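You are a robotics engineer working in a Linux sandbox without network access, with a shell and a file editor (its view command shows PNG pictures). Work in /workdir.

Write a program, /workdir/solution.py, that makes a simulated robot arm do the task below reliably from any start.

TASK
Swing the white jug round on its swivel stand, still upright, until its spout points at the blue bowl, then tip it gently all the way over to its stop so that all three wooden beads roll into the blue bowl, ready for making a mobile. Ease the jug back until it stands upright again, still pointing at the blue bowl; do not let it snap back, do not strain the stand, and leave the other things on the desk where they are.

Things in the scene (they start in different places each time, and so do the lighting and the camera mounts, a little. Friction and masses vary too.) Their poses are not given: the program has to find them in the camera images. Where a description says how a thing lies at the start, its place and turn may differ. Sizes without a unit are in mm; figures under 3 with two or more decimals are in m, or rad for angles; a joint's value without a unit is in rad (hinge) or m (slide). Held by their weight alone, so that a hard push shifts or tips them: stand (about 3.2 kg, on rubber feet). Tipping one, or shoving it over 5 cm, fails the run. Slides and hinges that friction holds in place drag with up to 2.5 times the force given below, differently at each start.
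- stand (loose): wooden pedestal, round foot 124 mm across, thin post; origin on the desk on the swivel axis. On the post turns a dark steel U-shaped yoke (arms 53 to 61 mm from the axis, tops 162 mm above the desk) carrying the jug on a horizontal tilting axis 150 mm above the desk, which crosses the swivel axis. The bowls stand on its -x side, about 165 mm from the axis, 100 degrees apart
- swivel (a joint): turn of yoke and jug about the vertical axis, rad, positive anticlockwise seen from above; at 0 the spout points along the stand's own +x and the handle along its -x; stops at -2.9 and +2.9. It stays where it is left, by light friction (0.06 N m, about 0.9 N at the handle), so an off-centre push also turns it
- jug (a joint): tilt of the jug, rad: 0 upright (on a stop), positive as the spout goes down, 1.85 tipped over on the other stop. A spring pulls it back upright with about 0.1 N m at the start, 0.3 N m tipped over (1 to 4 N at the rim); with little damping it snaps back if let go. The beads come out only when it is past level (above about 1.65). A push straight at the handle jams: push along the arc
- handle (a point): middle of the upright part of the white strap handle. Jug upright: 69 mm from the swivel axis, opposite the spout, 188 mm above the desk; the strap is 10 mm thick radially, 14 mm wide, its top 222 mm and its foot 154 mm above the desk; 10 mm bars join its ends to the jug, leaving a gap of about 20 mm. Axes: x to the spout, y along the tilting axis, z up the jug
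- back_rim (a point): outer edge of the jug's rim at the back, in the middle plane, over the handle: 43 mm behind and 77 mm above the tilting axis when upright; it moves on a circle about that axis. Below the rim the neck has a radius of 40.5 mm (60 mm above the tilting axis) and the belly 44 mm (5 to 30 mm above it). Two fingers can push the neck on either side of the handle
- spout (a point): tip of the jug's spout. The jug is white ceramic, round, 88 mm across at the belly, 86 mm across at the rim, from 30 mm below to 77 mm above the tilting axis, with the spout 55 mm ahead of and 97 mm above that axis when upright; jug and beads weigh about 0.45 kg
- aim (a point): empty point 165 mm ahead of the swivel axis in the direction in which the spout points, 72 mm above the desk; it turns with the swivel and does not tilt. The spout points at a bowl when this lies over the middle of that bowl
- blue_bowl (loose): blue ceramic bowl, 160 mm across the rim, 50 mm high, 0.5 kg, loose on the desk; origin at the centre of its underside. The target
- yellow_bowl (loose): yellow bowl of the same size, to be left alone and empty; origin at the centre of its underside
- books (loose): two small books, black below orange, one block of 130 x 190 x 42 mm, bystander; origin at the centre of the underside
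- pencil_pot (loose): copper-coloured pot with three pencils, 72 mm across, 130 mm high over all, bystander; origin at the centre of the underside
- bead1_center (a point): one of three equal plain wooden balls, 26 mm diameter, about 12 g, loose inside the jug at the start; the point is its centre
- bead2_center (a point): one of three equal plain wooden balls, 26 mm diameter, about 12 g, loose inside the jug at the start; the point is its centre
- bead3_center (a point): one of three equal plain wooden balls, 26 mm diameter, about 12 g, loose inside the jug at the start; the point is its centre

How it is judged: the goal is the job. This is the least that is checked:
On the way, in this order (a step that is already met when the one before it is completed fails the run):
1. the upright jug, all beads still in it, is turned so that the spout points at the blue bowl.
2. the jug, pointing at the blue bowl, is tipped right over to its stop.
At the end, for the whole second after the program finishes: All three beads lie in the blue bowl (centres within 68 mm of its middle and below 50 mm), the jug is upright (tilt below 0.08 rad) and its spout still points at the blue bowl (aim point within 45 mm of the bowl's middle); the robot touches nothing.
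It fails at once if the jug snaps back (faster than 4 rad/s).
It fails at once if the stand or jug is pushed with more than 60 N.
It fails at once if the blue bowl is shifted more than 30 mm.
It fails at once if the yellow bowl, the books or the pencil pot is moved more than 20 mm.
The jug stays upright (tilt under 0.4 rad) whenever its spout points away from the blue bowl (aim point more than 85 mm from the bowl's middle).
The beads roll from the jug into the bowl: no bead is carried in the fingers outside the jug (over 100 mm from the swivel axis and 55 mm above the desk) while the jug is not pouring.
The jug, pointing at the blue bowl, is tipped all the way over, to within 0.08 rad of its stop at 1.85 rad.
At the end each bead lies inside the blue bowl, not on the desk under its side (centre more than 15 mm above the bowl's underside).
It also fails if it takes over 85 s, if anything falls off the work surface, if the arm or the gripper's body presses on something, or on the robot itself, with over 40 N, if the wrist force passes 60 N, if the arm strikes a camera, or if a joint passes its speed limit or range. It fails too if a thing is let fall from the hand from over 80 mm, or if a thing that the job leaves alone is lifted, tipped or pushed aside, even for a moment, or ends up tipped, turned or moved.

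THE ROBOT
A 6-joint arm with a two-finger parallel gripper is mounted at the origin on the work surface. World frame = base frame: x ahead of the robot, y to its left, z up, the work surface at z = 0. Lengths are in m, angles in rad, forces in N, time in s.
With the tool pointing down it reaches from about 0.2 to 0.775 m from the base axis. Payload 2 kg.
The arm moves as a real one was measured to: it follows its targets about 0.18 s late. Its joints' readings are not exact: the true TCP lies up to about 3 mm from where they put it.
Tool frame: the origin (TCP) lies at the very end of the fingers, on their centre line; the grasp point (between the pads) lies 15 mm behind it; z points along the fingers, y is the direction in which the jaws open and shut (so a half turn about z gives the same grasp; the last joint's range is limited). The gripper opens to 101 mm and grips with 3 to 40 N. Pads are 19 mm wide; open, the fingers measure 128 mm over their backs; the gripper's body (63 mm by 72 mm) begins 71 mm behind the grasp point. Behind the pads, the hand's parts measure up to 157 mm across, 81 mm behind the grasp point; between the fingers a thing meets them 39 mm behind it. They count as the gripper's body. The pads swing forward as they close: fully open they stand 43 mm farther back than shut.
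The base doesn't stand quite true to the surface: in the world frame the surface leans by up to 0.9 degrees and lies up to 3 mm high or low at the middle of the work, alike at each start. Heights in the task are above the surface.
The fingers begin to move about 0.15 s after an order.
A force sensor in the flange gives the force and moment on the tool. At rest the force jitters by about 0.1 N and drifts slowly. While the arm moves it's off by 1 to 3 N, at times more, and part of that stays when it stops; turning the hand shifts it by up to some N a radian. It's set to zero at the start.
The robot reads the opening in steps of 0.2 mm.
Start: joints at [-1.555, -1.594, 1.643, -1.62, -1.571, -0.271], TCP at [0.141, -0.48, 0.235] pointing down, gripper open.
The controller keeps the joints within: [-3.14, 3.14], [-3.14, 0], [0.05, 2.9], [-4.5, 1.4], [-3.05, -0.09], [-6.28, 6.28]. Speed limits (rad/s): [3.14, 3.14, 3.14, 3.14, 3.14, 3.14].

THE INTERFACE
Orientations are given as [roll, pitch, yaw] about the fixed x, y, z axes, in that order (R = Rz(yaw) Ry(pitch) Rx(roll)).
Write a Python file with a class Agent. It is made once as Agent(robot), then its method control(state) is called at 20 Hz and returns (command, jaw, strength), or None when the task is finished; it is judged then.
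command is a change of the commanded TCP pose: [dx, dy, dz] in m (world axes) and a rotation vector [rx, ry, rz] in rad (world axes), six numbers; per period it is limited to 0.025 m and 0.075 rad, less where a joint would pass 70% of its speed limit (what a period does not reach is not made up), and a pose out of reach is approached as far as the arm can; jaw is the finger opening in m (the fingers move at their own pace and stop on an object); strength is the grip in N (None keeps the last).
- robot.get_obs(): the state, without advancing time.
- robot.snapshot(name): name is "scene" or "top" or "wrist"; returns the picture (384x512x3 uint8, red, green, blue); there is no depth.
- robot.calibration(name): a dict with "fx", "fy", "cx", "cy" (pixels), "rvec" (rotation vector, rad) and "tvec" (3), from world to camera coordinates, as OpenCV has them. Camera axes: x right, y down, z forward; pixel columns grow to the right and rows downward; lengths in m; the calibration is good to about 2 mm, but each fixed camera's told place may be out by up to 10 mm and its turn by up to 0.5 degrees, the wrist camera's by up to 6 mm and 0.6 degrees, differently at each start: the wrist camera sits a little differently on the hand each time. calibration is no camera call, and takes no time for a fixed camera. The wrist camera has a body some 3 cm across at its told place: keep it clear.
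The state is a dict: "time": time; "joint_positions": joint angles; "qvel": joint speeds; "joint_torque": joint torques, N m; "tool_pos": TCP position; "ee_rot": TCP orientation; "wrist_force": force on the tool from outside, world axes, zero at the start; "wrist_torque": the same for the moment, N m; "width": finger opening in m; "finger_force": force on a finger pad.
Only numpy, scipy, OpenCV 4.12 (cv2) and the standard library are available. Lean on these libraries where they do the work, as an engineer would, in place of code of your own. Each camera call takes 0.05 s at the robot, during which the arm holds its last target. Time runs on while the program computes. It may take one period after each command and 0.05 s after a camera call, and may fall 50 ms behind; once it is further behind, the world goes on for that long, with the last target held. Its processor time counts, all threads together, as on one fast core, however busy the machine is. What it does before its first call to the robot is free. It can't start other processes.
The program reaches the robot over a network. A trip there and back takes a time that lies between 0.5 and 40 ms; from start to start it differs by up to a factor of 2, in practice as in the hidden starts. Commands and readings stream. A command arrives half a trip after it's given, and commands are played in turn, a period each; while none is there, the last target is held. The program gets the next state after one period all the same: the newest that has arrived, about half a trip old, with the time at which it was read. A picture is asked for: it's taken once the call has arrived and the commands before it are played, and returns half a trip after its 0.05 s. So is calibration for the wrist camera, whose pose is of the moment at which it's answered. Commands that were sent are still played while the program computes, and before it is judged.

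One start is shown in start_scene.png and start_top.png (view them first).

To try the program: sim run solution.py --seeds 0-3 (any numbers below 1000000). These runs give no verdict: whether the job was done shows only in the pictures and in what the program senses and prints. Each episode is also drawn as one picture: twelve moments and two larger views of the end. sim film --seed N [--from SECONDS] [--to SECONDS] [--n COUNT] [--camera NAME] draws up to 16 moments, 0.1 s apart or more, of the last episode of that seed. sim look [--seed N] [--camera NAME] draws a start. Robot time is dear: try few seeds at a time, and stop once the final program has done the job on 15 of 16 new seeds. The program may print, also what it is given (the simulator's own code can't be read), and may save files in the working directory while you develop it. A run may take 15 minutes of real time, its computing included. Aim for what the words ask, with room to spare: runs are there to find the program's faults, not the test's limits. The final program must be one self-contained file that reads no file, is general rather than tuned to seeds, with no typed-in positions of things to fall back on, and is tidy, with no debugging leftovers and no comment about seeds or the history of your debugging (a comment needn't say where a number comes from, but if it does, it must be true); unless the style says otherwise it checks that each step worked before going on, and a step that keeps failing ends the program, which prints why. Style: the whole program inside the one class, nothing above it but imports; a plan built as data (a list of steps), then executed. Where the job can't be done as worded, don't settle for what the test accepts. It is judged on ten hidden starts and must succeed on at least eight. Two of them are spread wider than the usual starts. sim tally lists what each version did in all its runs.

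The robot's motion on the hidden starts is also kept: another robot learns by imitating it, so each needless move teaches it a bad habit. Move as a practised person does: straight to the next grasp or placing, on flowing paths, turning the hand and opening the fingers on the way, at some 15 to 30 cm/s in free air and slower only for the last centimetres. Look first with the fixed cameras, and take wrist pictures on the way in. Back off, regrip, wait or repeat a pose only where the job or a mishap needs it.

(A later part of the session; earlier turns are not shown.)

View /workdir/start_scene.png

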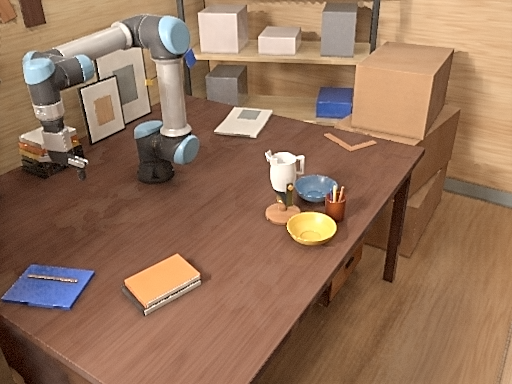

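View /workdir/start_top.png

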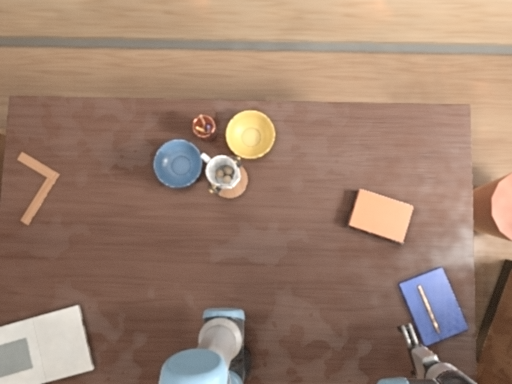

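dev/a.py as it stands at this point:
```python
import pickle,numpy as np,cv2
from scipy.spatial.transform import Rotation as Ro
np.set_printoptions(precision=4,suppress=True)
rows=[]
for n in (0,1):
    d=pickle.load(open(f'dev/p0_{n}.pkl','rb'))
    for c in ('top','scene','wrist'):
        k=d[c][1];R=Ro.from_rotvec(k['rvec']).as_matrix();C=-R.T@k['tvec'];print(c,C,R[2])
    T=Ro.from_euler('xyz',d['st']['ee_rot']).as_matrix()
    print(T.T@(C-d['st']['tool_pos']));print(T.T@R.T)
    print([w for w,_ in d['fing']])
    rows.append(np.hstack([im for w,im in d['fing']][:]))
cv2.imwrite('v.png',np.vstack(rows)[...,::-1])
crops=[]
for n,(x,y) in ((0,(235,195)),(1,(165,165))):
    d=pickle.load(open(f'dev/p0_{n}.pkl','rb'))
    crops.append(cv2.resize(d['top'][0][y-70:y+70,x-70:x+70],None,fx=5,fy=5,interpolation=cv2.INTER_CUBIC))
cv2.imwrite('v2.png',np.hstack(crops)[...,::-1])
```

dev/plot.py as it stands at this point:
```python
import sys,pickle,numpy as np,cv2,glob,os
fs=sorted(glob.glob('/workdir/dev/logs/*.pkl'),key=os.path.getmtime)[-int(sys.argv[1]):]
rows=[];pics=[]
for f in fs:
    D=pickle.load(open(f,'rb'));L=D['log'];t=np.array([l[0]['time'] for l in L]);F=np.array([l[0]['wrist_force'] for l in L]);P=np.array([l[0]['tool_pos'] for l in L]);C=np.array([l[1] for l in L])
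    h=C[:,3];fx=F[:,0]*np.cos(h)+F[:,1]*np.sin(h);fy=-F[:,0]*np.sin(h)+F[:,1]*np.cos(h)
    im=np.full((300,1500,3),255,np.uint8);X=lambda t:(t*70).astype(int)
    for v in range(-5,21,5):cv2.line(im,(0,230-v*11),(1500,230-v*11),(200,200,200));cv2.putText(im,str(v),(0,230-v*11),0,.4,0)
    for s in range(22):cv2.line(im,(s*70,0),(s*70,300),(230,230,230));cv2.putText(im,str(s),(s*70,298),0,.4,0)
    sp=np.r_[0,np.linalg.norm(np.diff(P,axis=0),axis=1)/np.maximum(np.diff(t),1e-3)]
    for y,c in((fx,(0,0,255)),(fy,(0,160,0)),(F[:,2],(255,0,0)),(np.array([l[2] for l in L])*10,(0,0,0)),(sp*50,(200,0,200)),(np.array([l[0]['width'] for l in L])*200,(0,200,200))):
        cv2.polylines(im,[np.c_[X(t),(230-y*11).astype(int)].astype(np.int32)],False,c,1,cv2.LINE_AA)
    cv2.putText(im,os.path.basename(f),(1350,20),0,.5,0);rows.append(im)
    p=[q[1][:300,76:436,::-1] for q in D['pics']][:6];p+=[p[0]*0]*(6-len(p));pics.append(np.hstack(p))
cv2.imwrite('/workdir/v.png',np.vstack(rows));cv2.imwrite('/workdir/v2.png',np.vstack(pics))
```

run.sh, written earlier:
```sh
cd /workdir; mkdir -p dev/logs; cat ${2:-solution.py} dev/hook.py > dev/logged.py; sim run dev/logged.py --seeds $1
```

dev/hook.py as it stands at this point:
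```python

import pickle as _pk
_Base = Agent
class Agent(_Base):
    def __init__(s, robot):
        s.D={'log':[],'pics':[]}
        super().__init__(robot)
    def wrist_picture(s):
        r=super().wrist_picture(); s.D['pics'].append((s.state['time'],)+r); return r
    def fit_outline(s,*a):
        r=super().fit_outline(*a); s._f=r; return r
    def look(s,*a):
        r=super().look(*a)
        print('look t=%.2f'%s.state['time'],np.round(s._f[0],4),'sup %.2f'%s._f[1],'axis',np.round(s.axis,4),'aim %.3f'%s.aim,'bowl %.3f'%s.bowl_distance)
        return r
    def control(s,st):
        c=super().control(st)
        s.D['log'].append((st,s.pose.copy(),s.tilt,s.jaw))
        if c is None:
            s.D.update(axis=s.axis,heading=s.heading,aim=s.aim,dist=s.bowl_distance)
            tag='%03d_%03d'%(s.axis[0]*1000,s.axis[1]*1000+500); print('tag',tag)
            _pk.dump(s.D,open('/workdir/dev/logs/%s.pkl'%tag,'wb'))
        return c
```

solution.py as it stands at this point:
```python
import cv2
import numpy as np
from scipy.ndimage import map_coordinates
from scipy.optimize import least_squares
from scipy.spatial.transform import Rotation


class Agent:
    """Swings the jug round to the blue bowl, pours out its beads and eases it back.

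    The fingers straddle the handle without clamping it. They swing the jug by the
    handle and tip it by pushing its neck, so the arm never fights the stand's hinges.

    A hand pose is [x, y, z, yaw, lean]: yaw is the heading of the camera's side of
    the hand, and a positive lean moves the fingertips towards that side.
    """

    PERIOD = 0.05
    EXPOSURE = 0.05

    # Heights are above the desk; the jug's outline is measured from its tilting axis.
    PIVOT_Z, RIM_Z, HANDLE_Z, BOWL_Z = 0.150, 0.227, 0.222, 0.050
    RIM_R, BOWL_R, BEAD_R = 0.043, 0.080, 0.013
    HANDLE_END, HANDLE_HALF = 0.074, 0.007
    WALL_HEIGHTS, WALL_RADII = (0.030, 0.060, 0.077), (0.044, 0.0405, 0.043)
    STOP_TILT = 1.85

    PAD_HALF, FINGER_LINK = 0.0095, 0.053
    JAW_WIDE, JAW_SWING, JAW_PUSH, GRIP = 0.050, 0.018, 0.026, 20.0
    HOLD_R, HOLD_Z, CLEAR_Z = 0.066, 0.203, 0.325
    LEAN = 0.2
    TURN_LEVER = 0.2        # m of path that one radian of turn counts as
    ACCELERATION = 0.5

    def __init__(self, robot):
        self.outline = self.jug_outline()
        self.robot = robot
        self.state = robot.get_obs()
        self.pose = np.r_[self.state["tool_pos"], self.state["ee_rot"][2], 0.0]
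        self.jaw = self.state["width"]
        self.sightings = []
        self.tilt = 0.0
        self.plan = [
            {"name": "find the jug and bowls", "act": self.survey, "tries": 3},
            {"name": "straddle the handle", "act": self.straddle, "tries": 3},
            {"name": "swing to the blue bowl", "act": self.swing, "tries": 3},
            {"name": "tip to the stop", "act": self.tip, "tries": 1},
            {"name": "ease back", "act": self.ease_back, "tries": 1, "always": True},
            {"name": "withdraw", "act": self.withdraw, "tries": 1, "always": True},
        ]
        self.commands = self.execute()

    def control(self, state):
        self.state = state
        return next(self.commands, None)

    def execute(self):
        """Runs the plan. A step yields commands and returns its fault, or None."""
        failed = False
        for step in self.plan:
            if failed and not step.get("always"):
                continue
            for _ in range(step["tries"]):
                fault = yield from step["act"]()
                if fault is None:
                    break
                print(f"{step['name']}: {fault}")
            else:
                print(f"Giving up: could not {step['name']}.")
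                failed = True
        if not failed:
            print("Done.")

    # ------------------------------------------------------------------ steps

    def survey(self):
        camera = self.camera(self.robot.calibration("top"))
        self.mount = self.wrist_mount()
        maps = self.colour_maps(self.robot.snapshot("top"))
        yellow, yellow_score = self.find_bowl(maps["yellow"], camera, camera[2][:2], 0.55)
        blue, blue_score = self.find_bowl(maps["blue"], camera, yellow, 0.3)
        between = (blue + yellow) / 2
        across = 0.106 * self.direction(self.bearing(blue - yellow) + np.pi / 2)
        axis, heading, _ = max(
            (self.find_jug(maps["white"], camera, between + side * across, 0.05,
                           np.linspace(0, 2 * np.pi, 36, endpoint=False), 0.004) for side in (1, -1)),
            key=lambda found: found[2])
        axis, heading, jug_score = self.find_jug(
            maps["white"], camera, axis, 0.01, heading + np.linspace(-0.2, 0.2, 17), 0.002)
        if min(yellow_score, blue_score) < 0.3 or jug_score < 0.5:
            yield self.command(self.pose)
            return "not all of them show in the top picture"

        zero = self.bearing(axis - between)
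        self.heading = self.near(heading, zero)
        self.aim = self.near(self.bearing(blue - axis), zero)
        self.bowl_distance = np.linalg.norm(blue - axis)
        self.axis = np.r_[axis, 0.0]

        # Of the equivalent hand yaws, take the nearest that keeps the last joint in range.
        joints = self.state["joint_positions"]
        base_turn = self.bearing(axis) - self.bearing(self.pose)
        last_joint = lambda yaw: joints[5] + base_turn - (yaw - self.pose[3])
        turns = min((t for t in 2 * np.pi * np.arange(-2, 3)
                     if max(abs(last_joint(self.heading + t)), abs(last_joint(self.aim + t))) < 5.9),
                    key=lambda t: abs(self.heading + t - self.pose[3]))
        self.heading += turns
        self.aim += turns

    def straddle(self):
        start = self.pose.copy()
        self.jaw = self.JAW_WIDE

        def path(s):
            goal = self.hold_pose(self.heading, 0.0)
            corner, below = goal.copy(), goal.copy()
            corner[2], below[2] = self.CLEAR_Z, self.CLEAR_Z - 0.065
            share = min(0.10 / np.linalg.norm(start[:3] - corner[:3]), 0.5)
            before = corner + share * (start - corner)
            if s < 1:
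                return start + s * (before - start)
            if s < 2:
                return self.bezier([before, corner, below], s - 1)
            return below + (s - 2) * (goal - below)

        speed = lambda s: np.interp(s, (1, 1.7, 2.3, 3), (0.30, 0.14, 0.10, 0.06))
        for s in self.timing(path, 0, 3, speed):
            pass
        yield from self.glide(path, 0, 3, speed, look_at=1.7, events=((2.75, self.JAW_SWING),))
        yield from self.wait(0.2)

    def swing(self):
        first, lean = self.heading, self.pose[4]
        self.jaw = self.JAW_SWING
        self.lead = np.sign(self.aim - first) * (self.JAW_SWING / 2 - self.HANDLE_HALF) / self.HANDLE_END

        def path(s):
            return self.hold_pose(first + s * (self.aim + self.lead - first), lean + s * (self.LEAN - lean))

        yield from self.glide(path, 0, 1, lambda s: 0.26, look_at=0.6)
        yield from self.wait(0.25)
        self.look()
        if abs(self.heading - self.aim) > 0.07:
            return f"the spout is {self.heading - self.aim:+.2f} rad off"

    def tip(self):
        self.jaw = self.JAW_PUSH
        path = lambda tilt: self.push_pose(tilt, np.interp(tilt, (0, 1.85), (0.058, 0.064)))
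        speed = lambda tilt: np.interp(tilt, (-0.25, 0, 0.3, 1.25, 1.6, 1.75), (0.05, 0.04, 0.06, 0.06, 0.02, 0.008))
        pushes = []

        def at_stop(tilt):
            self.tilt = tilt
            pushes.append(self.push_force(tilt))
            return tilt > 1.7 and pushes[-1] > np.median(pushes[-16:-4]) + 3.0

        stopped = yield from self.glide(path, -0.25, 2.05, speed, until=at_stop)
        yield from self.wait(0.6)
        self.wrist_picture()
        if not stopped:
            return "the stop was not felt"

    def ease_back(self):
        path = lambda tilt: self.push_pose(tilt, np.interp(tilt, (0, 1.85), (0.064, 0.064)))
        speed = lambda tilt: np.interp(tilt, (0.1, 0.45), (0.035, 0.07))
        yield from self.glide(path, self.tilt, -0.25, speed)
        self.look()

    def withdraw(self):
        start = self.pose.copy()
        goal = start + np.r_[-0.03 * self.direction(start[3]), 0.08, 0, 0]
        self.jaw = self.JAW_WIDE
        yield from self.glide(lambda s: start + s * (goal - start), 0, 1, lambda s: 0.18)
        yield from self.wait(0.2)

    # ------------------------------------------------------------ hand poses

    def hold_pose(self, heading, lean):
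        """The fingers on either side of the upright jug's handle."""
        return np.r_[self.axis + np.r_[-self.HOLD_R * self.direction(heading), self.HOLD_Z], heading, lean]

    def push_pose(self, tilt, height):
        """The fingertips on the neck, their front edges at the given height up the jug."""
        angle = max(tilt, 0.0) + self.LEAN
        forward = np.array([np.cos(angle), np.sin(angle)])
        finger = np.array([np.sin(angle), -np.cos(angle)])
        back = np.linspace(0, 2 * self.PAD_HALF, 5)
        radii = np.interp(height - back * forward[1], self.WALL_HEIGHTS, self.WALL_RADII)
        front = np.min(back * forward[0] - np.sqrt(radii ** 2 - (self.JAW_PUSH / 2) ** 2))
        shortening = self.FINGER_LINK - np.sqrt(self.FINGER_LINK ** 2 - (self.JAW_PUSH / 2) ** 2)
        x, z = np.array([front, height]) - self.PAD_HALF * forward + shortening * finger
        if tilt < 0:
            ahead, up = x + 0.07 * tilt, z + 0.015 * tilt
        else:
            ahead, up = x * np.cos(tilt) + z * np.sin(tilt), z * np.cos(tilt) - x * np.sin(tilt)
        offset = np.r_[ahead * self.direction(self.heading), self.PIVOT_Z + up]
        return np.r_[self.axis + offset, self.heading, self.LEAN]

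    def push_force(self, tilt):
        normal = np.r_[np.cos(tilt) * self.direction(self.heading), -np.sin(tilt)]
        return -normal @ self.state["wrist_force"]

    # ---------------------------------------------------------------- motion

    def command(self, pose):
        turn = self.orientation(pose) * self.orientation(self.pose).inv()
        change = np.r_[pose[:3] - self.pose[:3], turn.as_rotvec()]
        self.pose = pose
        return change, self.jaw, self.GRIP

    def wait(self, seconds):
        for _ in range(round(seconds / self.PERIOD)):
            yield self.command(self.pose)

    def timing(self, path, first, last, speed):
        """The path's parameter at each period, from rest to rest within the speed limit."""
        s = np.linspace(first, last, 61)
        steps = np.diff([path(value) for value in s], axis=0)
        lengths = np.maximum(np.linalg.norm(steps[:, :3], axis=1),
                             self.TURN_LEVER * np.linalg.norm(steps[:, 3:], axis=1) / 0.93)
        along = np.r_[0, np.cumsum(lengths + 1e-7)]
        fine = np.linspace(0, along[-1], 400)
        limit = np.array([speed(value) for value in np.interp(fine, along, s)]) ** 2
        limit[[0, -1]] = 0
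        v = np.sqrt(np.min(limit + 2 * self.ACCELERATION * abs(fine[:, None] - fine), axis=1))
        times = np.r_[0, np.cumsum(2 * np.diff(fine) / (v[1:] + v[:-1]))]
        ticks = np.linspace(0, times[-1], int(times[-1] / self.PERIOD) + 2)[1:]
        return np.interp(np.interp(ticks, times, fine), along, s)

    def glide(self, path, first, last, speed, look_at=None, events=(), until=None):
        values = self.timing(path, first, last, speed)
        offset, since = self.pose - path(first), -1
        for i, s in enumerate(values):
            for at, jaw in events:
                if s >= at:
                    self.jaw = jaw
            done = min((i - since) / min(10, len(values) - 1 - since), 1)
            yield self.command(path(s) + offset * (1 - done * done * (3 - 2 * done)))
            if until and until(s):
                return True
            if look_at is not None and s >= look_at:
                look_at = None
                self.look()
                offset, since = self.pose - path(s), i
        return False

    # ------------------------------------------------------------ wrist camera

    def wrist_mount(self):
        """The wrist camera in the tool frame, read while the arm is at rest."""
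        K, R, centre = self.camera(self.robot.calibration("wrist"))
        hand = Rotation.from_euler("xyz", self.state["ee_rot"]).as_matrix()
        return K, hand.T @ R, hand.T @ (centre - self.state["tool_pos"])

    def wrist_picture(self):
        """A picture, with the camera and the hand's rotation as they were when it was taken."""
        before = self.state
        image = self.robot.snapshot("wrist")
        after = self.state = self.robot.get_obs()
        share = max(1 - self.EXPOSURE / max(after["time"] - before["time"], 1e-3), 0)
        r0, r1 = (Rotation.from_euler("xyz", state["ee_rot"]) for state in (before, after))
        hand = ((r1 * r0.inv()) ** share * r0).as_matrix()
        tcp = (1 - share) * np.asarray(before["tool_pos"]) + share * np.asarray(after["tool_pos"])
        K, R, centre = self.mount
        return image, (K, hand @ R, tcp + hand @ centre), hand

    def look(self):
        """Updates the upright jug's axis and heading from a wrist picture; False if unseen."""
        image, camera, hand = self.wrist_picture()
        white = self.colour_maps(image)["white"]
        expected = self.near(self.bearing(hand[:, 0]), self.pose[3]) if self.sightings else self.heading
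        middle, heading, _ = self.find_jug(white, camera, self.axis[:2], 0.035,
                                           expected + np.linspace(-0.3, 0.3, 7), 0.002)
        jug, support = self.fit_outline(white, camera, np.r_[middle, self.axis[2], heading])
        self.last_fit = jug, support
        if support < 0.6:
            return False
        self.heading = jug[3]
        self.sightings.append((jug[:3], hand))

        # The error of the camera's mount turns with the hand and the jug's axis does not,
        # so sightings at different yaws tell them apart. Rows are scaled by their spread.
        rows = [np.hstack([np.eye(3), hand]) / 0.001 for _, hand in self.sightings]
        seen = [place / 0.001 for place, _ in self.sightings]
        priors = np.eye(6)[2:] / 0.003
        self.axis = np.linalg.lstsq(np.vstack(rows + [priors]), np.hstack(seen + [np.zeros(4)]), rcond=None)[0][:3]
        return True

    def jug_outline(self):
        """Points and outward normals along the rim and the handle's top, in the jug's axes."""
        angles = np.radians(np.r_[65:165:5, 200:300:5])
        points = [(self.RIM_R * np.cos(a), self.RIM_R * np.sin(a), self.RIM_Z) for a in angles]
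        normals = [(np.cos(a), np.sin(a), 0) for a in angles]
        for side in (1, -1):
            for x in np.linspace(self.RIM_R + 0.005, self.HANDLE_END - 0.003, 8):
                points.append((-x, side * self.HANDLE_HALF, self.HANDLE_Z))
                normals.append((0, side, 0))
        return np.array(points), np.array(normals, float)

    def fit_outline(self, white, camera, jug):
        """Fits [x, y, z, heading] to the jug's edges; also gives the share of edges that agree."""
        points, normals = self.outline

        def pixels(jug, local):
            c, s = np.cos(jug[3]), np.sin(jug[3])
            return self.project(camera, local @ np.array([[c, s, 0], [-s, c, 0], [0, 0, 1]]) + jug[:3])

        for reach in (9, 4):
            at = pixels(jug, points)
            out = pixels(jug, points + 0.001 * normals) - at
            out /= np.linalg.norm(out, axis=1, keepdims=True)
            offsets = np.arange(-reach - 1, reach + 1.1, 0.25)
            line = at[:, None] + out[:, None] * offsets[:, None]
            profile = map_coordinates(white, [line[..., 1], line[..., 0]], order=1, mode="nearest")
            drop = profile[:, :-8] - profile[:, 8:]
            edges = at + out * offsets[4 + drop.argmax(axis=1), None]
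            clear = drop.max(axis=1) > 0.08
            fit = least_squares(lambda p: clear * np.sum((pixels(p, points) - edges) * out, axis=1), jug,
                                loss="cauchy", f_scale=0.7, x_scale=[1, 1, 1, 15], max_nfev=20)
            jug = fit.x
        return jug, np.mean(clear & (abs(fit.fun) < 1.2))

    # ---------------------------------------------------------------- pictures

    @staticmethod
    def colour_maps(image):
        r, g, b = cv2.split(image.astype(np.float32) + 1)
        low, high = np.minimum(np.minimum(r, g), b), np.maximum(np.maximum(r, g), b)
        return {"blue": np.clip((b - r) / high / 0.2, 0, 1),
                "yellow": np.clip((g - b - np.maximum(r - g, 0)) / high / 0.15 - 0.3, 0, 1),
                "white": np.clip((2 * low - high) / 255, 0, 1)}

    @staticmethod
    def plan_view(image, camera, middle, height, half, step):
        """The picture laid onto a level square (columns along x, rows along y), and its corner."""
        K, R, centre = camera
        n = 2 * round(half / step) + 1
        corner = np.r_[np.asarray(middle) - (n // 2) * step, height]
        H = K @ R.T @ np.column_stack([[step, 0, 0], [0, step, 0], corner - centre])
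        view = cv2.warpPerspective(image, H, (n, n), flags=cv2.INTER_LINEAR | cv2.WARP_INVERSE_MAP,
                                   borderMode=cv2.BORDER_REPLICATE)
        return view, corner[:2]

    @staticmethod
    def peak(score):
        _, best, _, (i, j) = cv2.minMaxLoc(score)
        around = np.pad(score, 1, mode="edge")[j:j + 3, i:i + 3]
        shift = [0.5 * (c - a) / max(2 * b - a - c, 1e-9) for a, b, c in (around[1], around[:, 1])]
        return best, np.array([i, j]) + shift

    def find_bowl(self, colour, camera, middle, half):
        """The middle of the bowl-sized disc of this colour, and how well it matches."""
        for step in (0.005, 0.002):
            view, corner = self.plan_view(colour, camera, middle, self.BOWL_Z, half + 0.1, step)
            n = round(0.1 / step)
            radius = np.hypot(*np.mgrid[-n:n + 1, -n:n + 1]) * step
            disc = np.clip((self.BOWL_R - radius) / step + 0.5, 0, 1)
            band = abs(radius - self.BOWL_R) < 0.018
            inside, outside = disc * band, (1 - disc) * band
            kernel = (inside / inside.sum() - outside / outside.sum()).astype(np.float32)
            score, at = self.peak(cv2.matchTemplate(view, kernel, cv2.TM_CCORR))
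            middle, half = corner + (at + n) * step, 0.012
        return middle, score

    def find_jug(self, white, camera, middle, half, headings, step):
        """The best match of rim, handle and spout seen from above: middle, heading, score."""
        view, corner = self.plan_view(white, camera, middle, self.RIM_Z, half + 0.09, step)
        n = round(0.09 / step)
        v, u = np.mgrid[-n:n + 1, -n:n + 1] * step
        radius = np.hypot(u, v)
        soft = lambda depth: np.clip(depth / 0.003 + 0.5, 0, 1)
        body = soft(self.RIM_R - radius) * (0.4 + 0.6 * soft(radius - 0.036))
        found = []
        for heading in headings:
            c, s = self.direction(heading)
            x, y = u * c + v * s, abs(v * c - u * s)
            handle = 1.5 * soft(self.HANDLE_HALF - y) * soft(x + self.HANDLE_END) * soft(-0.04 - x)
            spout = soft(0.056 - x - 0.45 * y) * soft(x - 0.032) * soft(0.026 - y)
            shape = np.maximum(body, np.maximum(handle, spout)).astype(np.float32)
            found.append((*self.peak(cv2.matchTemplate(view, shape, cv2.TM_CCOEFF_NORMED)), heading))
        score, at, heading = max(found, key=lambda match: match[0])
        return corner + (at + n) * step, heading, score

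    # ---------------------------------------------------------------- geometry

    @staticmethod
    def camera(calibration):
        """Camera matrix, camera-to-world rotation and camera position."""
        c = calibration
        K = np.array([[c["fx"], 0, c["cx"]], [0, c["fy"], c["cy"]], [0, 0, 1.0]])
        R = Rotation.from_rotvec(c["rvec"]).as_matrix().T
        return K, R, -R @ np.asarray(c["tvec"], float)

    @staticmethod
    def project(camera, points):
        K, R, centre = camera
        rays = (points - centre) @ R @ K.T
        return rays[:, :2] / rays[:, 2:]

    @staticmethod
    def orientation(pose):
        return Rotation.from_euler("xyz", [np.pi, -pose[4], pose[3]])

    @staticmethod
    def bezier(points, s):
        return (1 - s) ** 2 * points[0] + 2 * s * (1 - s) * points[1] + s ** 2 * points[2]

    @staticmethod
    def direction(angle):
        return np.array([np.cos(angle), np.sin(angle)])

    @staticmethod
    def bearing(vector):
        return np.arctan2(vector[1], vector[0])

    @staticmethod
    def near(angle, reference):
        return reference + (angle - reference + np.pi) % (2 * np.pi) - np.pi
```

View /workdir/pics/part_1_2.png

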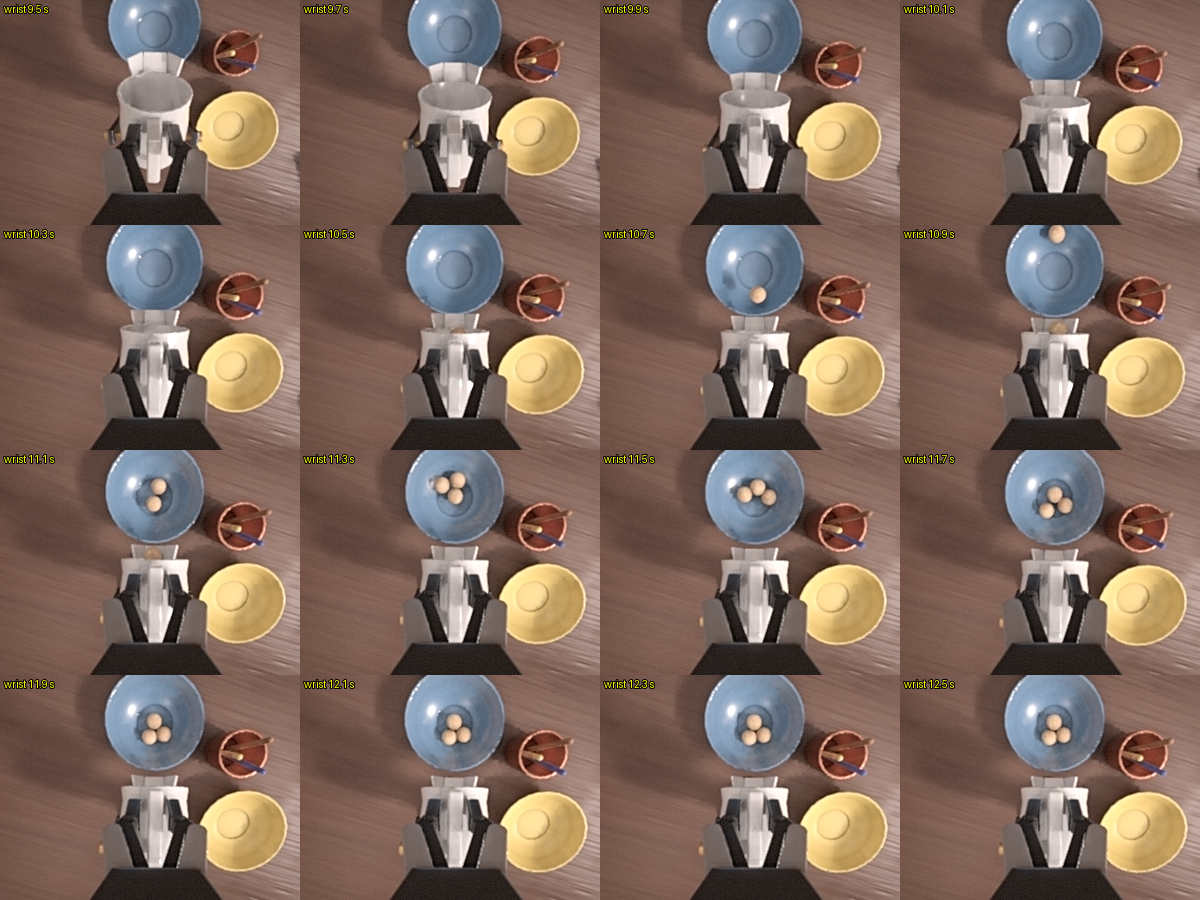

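```bash
cd /workdir; python3 - <<'E'
s=open('solution.py').read()
def between(a,b,new):
    global s
    i=s.index(a);j=s.index(b,i);s=s[:i]+new+s[j:]
between('    PAD_HALF, FINGER_LINK','    def control','''    PAD_HALF, FINGER_LINK = 0.0095, 0.053
    JAW_WIDE, JAW_SWING, JAW_PUSH, GRIP = 0.050, 0.018, 0.026, 20.0
    HOLD_R, HOLD_Z, CLEAR_Z = 0.066, 0.203, 0.325
    LEAN = 0.2
    BACKED_OFF = -0.25      # a negative "tilt" holds the fingertips off the upright jug
    AIM_TOLERANCE = 0.08
    STOP_FORCE, BUMP_FORCE, FORCE_LIMIT = 3.5, 9.0, 22.0
    TURN_LEVER = 0.215      # m of path that one radian of turn counts as
    ACCELERATION = 0.5
    TRIES = 3

    def __init__(self, robot):
        self.outline = self.jug_outline()
        self.robot = robot
        self.state = robot.get_obs()
        self.pose = np.r_[self.state["tool_pos"], self.state["ee_rot"][2], 0.0]
        self.jaw = self.state["width"]
        self.mount = self.wrist_mount()
        self.axis = self.heading = self.aim = self.bowl_distance = None
        self.sightings = []
        self.tilt = self.BACKED_OFF
        self.beads_in_jug = self.beads_in_bowl = 0

        # "redo": how many steps to go back after a fault. "leave": what frees the hand on giving up.
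        self.plan = [
            {"name": "find the jug and bowls", "act": self.survey},
            {"name": "straddle the handle", "act": self.straddle, "leave": [self.withdraw]},
            {"name": "swing to the blue bowl", "act": self.swing, "redo": 1, "leave": [self.withdraw]},
            {"name": "tip to the stop", "act": self.tip, "leave": [self.ease_back, self.withdraw]},
            {"name": "ease back the emptied jug", "act": self.ease_back, "redo": 1, "leave": [self.withdraw]},
            {"name": "withdraw", "act": self.withdraw},
        ]
        self.commands = self.execute()

''')
between('    def execute','    # ------------------------------------------------------------------ steps','''    def execute(self):
        """Runs the plan. A step yields commands and returns its fault, or None if it worked."""
        index, faults = 0, [0] * len(self.plan)
        while index < len(self.plan):
            step = self.plan[index]
            fault = yield from step["act"]()
            if fault is None:
                index += 1
                continue
            print(f"Could not {step['name']}: {fault}.")
            faults[index] += 1
            if faults[index] == self.TRIES:
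                print("Giving up.")
                for act in step.get("leave", []):
                    yield from act()
                return
            index -= step.get("redo", 0)
        print(f"Jug empty and upright, {self.heading - self.aim:+.3f} rad off its aim; "
              f"{self.beads_in_bowl} of {self.BEADS} beads seen in the blue bowl.")

''')
s=s.replace("    STOP_TILT = 1.85\n","    BEAD_Z_IN_JUG, BEAD_Z_IN_BOWL = 0.137, 0.018\n    STOP_TILT = 1.85\n    BEADS = 3\n")
s=s.replace('''        self.mount = self.wrist_mount()
        maps =''','''        maps =''')
s=s.replace('''            yield self.command(self.pose)
            return "not all''','''            yield from self.wait(0.2)
            return "not all''')
s=s.replace('''        zero = self.bearing(axis - between)
''','''        # The swivel's stops lie towards the bowls, so angles are unwrapped about the far side.
        zero = self.bearing(axis - between)
''')
between('    def straddle','    # ------------------------------------------------------------ hand poses','''    def straddle(self):
        """Curves in over the handle, sighting the jug on the way, and comes down astride it."""
        if self.astride():
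            return None
        if np.linalg.norm(self.pose[:2] - self.axis[:2]) < 0.12 and self.pose[2] < self.CLEAR_Z - 0.065:
            yield from self.withdraw()
        start = self.pose.copy()
        self.jaw = self.JAW_WIDE

        def path(s):
            goal = self.hold_pose(self.heading, 0.0)
            corner, below = goal.copy(), goal.copy()
            corner[2], below[2] = self.CLEAR_Z, self.CLEAR_Z - 0.065
            before = corner + (start - corner) * 0.10 / max(np.linalg.norm((start - corner)[:3]), 0.2)
            if s < 1:
                return start + s * (before - start)
            if s < 2:
                return self.bezier([before, corner, below], s - 1)
            return below + (s - 2) * (goal - below)

        def watch(s):
            if s > 2.65:
                self.jaw = self.JAW_SWING
            if s > 2 and self.state["wrist_force"][2] > self.BUMP_FORCE:
                return "the fingers came down on something"

        speed = lambda s: np.interp(s, (1, 1.7, 2.3, 3), (0.30, 0.14, 0.10, 0.06))
        fault = yield from self.glide(path, 0, 3, speed, watch, look_at=1.7)
        if fault is None:
            yield from self.wait(0.15)
            fault = watch(3)
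        if fault:
            yield from self.withdraw()
        return fault

    def swing(self):
        """Leads the handle round the swivel axis, overrunning by the play between the fingers."""
        first, lean = self.pose[3:]
        play = (self.JAW_SWING / 2 - self.HANDLE_HALF) / self.HOLD_R
        last = self.aim + np.sign(self.aim - self.heading) * play
        path = lambda s: self.hold_pose(first + s * (last - first), lean + s * (self.LEAN - lean))

        def watch(_):
            if np.linalg.norm(self.state["wrist_force"]) > 1.5 * self.BUMP_FORCE:
                return "the swivel resists"

        fault = yield from self.glide(path, 0, 1, lambda s: 0.28, watch, look_at=0.6)
        yield from self.wait(0.25)
        fault = self.look() or fault
        if not fault and abs(self.heading - self.aim) > self.AIM_TOLERANCE:
            fault = f"the spout is {self.heading - self.aim:+.2f} rad off"
        return fault

    def tip(self):
        """Pushes the neck along its arc, slowly once the beads can roll, until the stop is felt."""
        self.jaw = self.JAW_PUSH
        # Both ways the fingertips creep towards the rim: dragging them the other way would wedge.
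        path = lambda tilt: self.push_pose(tilt, np.interp(tilt, (0, self.STOP_TILT), (0.057, 0.063)))
        speed = lambda tilt: np.interp(tilt, (self.BACKED_OFF, 0, 0.3, 1.25, 1.6, 1.75),
                                       (0.05, 0.04, 0.06, 0.06, 0.02, 0.008))
        pushes = [self.push_force()]
        spring = lambda: np.median(pushes[-18:-5] or pushes)

        def watch(tilt):
            self.tilt = tilt
            pushes.append(self.push_force())
            if pushes[-1] > self.FORCE_LIMIT:
                return "blocked"
            if tilt > self.STOP_TILT - 0.13 and pushes[-1] > spring() + self.STOP_FORCE:
                return "stop"

        outcome = yield from self.glide(path, self.tilt, self.STOP_TILT + 0.2, speed, watch)
        if outcome != "stop":
            yield from self.ease_back()
            return "the jug is blocked" if outcome else "the stop was not felt"
        yield from self.wait(0.2)
        if self.push_force() < spring() + self.STOP_FORCE:
            return "the jug gave way again short of its stop"

        bowl = self.axis[:2] + self.bowl_distance * self.direction(self.aim)
        for pause in (0.0, 0.5, 0.8):
            yield from self.wait(pause)
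            image, camera, _ = self.wrist_picture()
            self.beads_in_bowl = self.count_beads(image, camera, bowl, self.BEAD_Z_IN_BOWL, 0.062, 0.08)
            if self.beads_in_bowl >= self.BEADS:
                break
        return None

    def ease_back(self):
        """Lets the spring return the jug against the fingertips, then looks into it."""
        path = lambda tilt: self.push_pose(tilt, np.interp(tilt, (0.3, 1.15, self.STOP_TILT), (0.064, 0.069, 0.063)))
        speed = lambda tilt: np.interp(tilt, (0.1, 0.45), (0.035, 0.07))
        yield from self.glide(path, self.tilt, self.BACKED_OFF, speed)
        self.tilt = self.BACKED_OFF
        fault = self.look()
        if not fault and self.beads_in_jug and self.beads_in_bowl < self.BEADS:
            fault = "there are still beads in it"
        return fault

    def withdraw(self):
        start = self.pose.copy()
        goal = start + np.r_[-0.03 * self.direction(start[3]), 0.08, 0, 0]
        goal[2] = min(goal[2], self.CLEAR_Z)
        self.jaw = self.JAW_WIDE
        yield from self.glide(lambda s: start + s * (goal - start), 0, 1, lambda s: 0.18)

    def astride(self):
        """Whether the handle, as last seen, lies between the fingers."""
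        miss = self.pose - self.hold_pose(self.heading, 0.0)
        return np.linalg.norm(miss[:3]) < 0.012 and abs(miss[3]) < 0.15

''')
s=s.replace('''    def push_force(self, tilt):
        normal = np.r_[np.cos(tilt) * self.direction(self.heading), -np.sin(tilt)]
''','''    def push_force(self):
        """The force with which the fingers press on the neck."""
        normal = np.r_[np.cos(self.tilt) * self.direction(self.heading), -np.sin(self.tilt)]
''')
s=s.replace("axis=1) / 0.93)","axis=1))")
between('    def glide','    # ------------------------------------------------------------ wrist camera','''    def glide(self, path, first, last, speed, watch=None, look_at=None):
        """Follows path(s), sighting the jug at s = look_at and blending in the correction.

        Ends early with whatever watch(s) returns, or with the sighting's fault.
        """
        values = self.timing(path, first, last, speed)
        offset, since = self.pose - path(first), -1
        for i, s in enumerate(values):
            done = min((i - since) / min(10, len(values) - 1 - since), 1)
            yield self.command(path(s) + offset * (1 - done * done * (3 - 2 * done)))
            outcome = watch(s) if watch else None
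            if not outcome and look_at is not None and s >= look_at:
                outcome, look_at = self.look(), None
                offset, since = self.pose - path(s), i
            if outcome:
                return outcome
        return None

''')
between('    def look','        # The error of the camera','''    def look(self):
        """Updates the upright jug's axis, heading and beads from a wrist picture; returns any fault."""
        image, camera, hand = self.wrist_picture()
        white = self.colour_maps(image)["white"]
        yaw = self.near(self.bearing(hand[:, 0]), self.pose[3])
        for headings in (yaw + np.linspace(-0.3, 0.3, 7), yaw + np.linspace(-np.pi, np.pi, 48)):
            middle, heading, _ = self.find_jug(white, camera, self.axis[:2], 0.035, headings, 0.002)
            jug, agrees = self.fit_outline(white, camera, np.r_[middle, self.axis[2], heading])
            if agrees:
                break
        else:
            return "the wrist camera does not see the jug standing upright"
        self.heading = self.near(jug[3], (self.heading + self.aim) / 2)
        self.beads_in_jug = self.count_beads(image, camera, jug[:2], self.BEAD_Z_IN_JUG + jug[2], 0.034, 0.3)
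        self.sightings.append((jug[:3], hand))

''')
s=s.replace('''rcond=None)[0][:3]
        return True
''','''rcond=None)[0][:3]
        return None

    def count_beads(self, image, camera, middle, height, radius, warmth):
        """How many beads' worth of wood colour lies within a level circle."""
        step = 0.001
        view, _ = self.plan_view(image, camera, middle, height, radius, step)
        view = view.astype(np.float32) + 1
        n = len(view) // 2
        wood = (1 - view[..., 2] / view[..., 0] > warmth) & (np.hypot(*np.mgrid[-n:n + 1, -n:n + 1]) <= n)
        return round(wood.sum() * step ** 2 / (np.pi * self.BEAD_R ** 2))
''')
s=s.replace('''edges; also gives the share of edges that agree."""''','''edges, and tells whether rim and handle both agree."""''')
s=s.replace('''        return jug, np.mean(clear & (abs(fit.fun) < 1.2))
''','''        good, on_rim = clear & (abs(fit.fun) < 1.5), points[:, 2] == self.RIM_Z
        return jug, good[on_rim].mean() > 0.5 and good[~on_rim].mean() > 0.3 and abs(jug[2]) < 0.025
''')
open('solution.py','w').write(s)
h=open('dev/hook.py').read()
h=h.replace("""'sup %.2f'%s._f[1],""","""s._f[1],'beads',s.beads_in_jug,""")
h=h.replace("    def look(s","""    def ease_back(s):
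        print('stop at cmd tilt %.3f'%s.tilt)
        return (yield from super().ease_back())
    def look(s""").replace("import pickle as _pk","import pickle as _pk\nnp.set_printoptions(suppress=True)")
open('dev/hook.py','w').write(h)
E
bash dev/run.sh 0-1; bash dev/run.sh 44-45; python3 dev/plot.py 4
```

View /workdir/v.png

View /workdir/v2.png

```text
seed 0: ran (7.79 s, 0.06 s of it while the program computed)
  peaks (forces smoothed over 0.04 s; joint_speed as a share of its limit): {'wrist_N': 0.91, 'joint_speed': 0.3}
  printed:
    look t=3.26 [ 0.5132  0.0136 -0.0001  2.3659] True beads 3 axis [ 0.5132  0.0136 -0.    ] aim -0.232 bowl 0.160
    look t=4.75 [ 0.5144  0.014  -0.0003  2.379 ] True beads 3 axis [ 0.5135  0.0146 -0.0001] aim -0.232 bowl 0.160
    Could not swing to the blue bowl: the swivel resists.
    look t=5.20 [ 0.5144  0.014  -0.0002  2.37  ] True beads 3 axis [ 0.5136  0.0149 -0.0001] aim -0.232 bowl 0.160
    Could not swing to the blue bowl: the swivel resists.
    look t=5.60 [ 0.5144  0.014  -0.0003  2.3537] True beads 3 axis [ 0.5137  0.015  -0.0001] aim -0.232 bowl 0.160
    Could not swing to the blue bowl: the swivel resists.
    Giving up.
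    tag 513_515
seed 1: ran (18.54 s)
  peaks (forces smoothed over 0.04 s; joint_speed as a share of its limit): {'wrist_N': 13.32, 'joint_speed': 0.37}
  printed:
    look t=3.42 [ 0.5962  0.1493 -0.0034 -1.8539] True beads 2 axis [ 0.5962  0.1493 -0.0016] aim -4.496 bowl 0.166
    look t=6.21 [ 0.5934  0.1432 -0.0025 -3.188 ] True beads 2 axis [ 0.5918  0.1476 -0.0013] aim -4.496 bowl 0.166
    look t=7.44 [ 0.5891  0.1451 -0.0026 -4.4489] True beads 2 axis [ 0.5921  0.1477 -0.0012] aim -4.496 bowl 0.166
    Could not swing to the blue bowl: the swivel resists.
    look t=7.72 [ 0.5891  0.1452 -0.0027 -4.4653] True beads 2 axis [ 0.5921  0.1477 -0.0011] aim -4.496 bowl 0.166
    look t=8.16 [ 0.589   0.1454 -0.0026 -4.5013] True beads 2 axis [ 0.5922  0.1477 -0.0011] aim -4.496 bowl 0.166
    stop at cmd tilt 1.926
    look t=16.37 [ 0.5891  0.145  -0.0028 -4.5026] True beads 0 axis [ 0.5922  0.1476 -0.0011] aim -4.496 bowl 0.166
    Jug empty and upright, -0.007 rad off its aim; 3 of 3 beads seen in the blue bowl.
    tag 592_647
seed 0 drawn, picture: /workdir/pics/film_7_0.png
seed 1 drawn, picture: /workdir/pics/film_7_1.png
2 run
seed 44: ran (17.2 s)
  peaks (forces smoothed over 0.04 s; joint_speed as a share of its limit): {'wrist_N': 15.71, 'joint_speed': 0.37}
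  printed:
    look t=2.98 [ 0.6407 -0.0868  0.0031 -2.2979] True beads 3 axis [ 0.6407 -0.0868  0.0015] aim -4.501 bowl 0.163
    look t=5.52 [ 0.6357 -0.0906  0.0036 -3.4242] True beads 3 axis [ 0.6359 -0.0855  0.0018] aim -4.501 bowl 0.163
    look t=6.80 [ 0.6338 -0.0881  0.0036 -4.512 ] True beads 3 axis [ 0.6367 -0.0861  0.002 ] aim -4.501 bowl 0.163
    stop at cmd tilt 1.926
    look t=15.02 [ 0.6338 -0.0885  0.0038 -4.5226] True beads 0 axis [ 0.6367 -0.0862  0.0021] aim -4.501 bowl 0.163
    Jug empty and upright, -0.021 rad off its aim; 3 of 3 beads seen in the blue bowl.
    tag 636_413
seed 45: ran (16.15 s)
  peaks (forces smoothed over 0.04 s; joint_speed as a share of its limit): {'wrist_N': 15.4, 'joint_speed': 0.43}
  printed:
    look t=2.97 [ 0.5811 -0.0176 -0.0024 -2.8779] True beads 3 axis [ 0.5811 -0.0176 -0.0011] aim -0.878 bowl 0.169
    look t=5.39 [ 0.5789 -0.0168 -0.0038 -1.9318] True beads 3 axis [ 0.5792 -0.0188 -0.0015] aim -0.878 bowl 0.169
    look t=6.62 [ 0.5771 -0.0179 -0.0047 -0.8982] True beads 3 axis [ 0.5789 -0.019  -0.0018] aim -0.878 bowl 0.169
    stop at cmd tilt 1.839
    look t=13.97 [ 0.5772 -0.0176 -0.0047 -0.8933] True beads 0 axis [ 0.5789 -0.019  -0.0019] aim -0.878 bowl 0.169
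    Jug empty and upright, -0.016 rad off its aim; 3 of 3 beads seen in the blue bowl.
    tag 578_481
seed 44 drawn, picture: /workdir/pics/film_9_44.png
seed 45 drawn, picture: /workdir/pics/film_9_45.png
2 run
```

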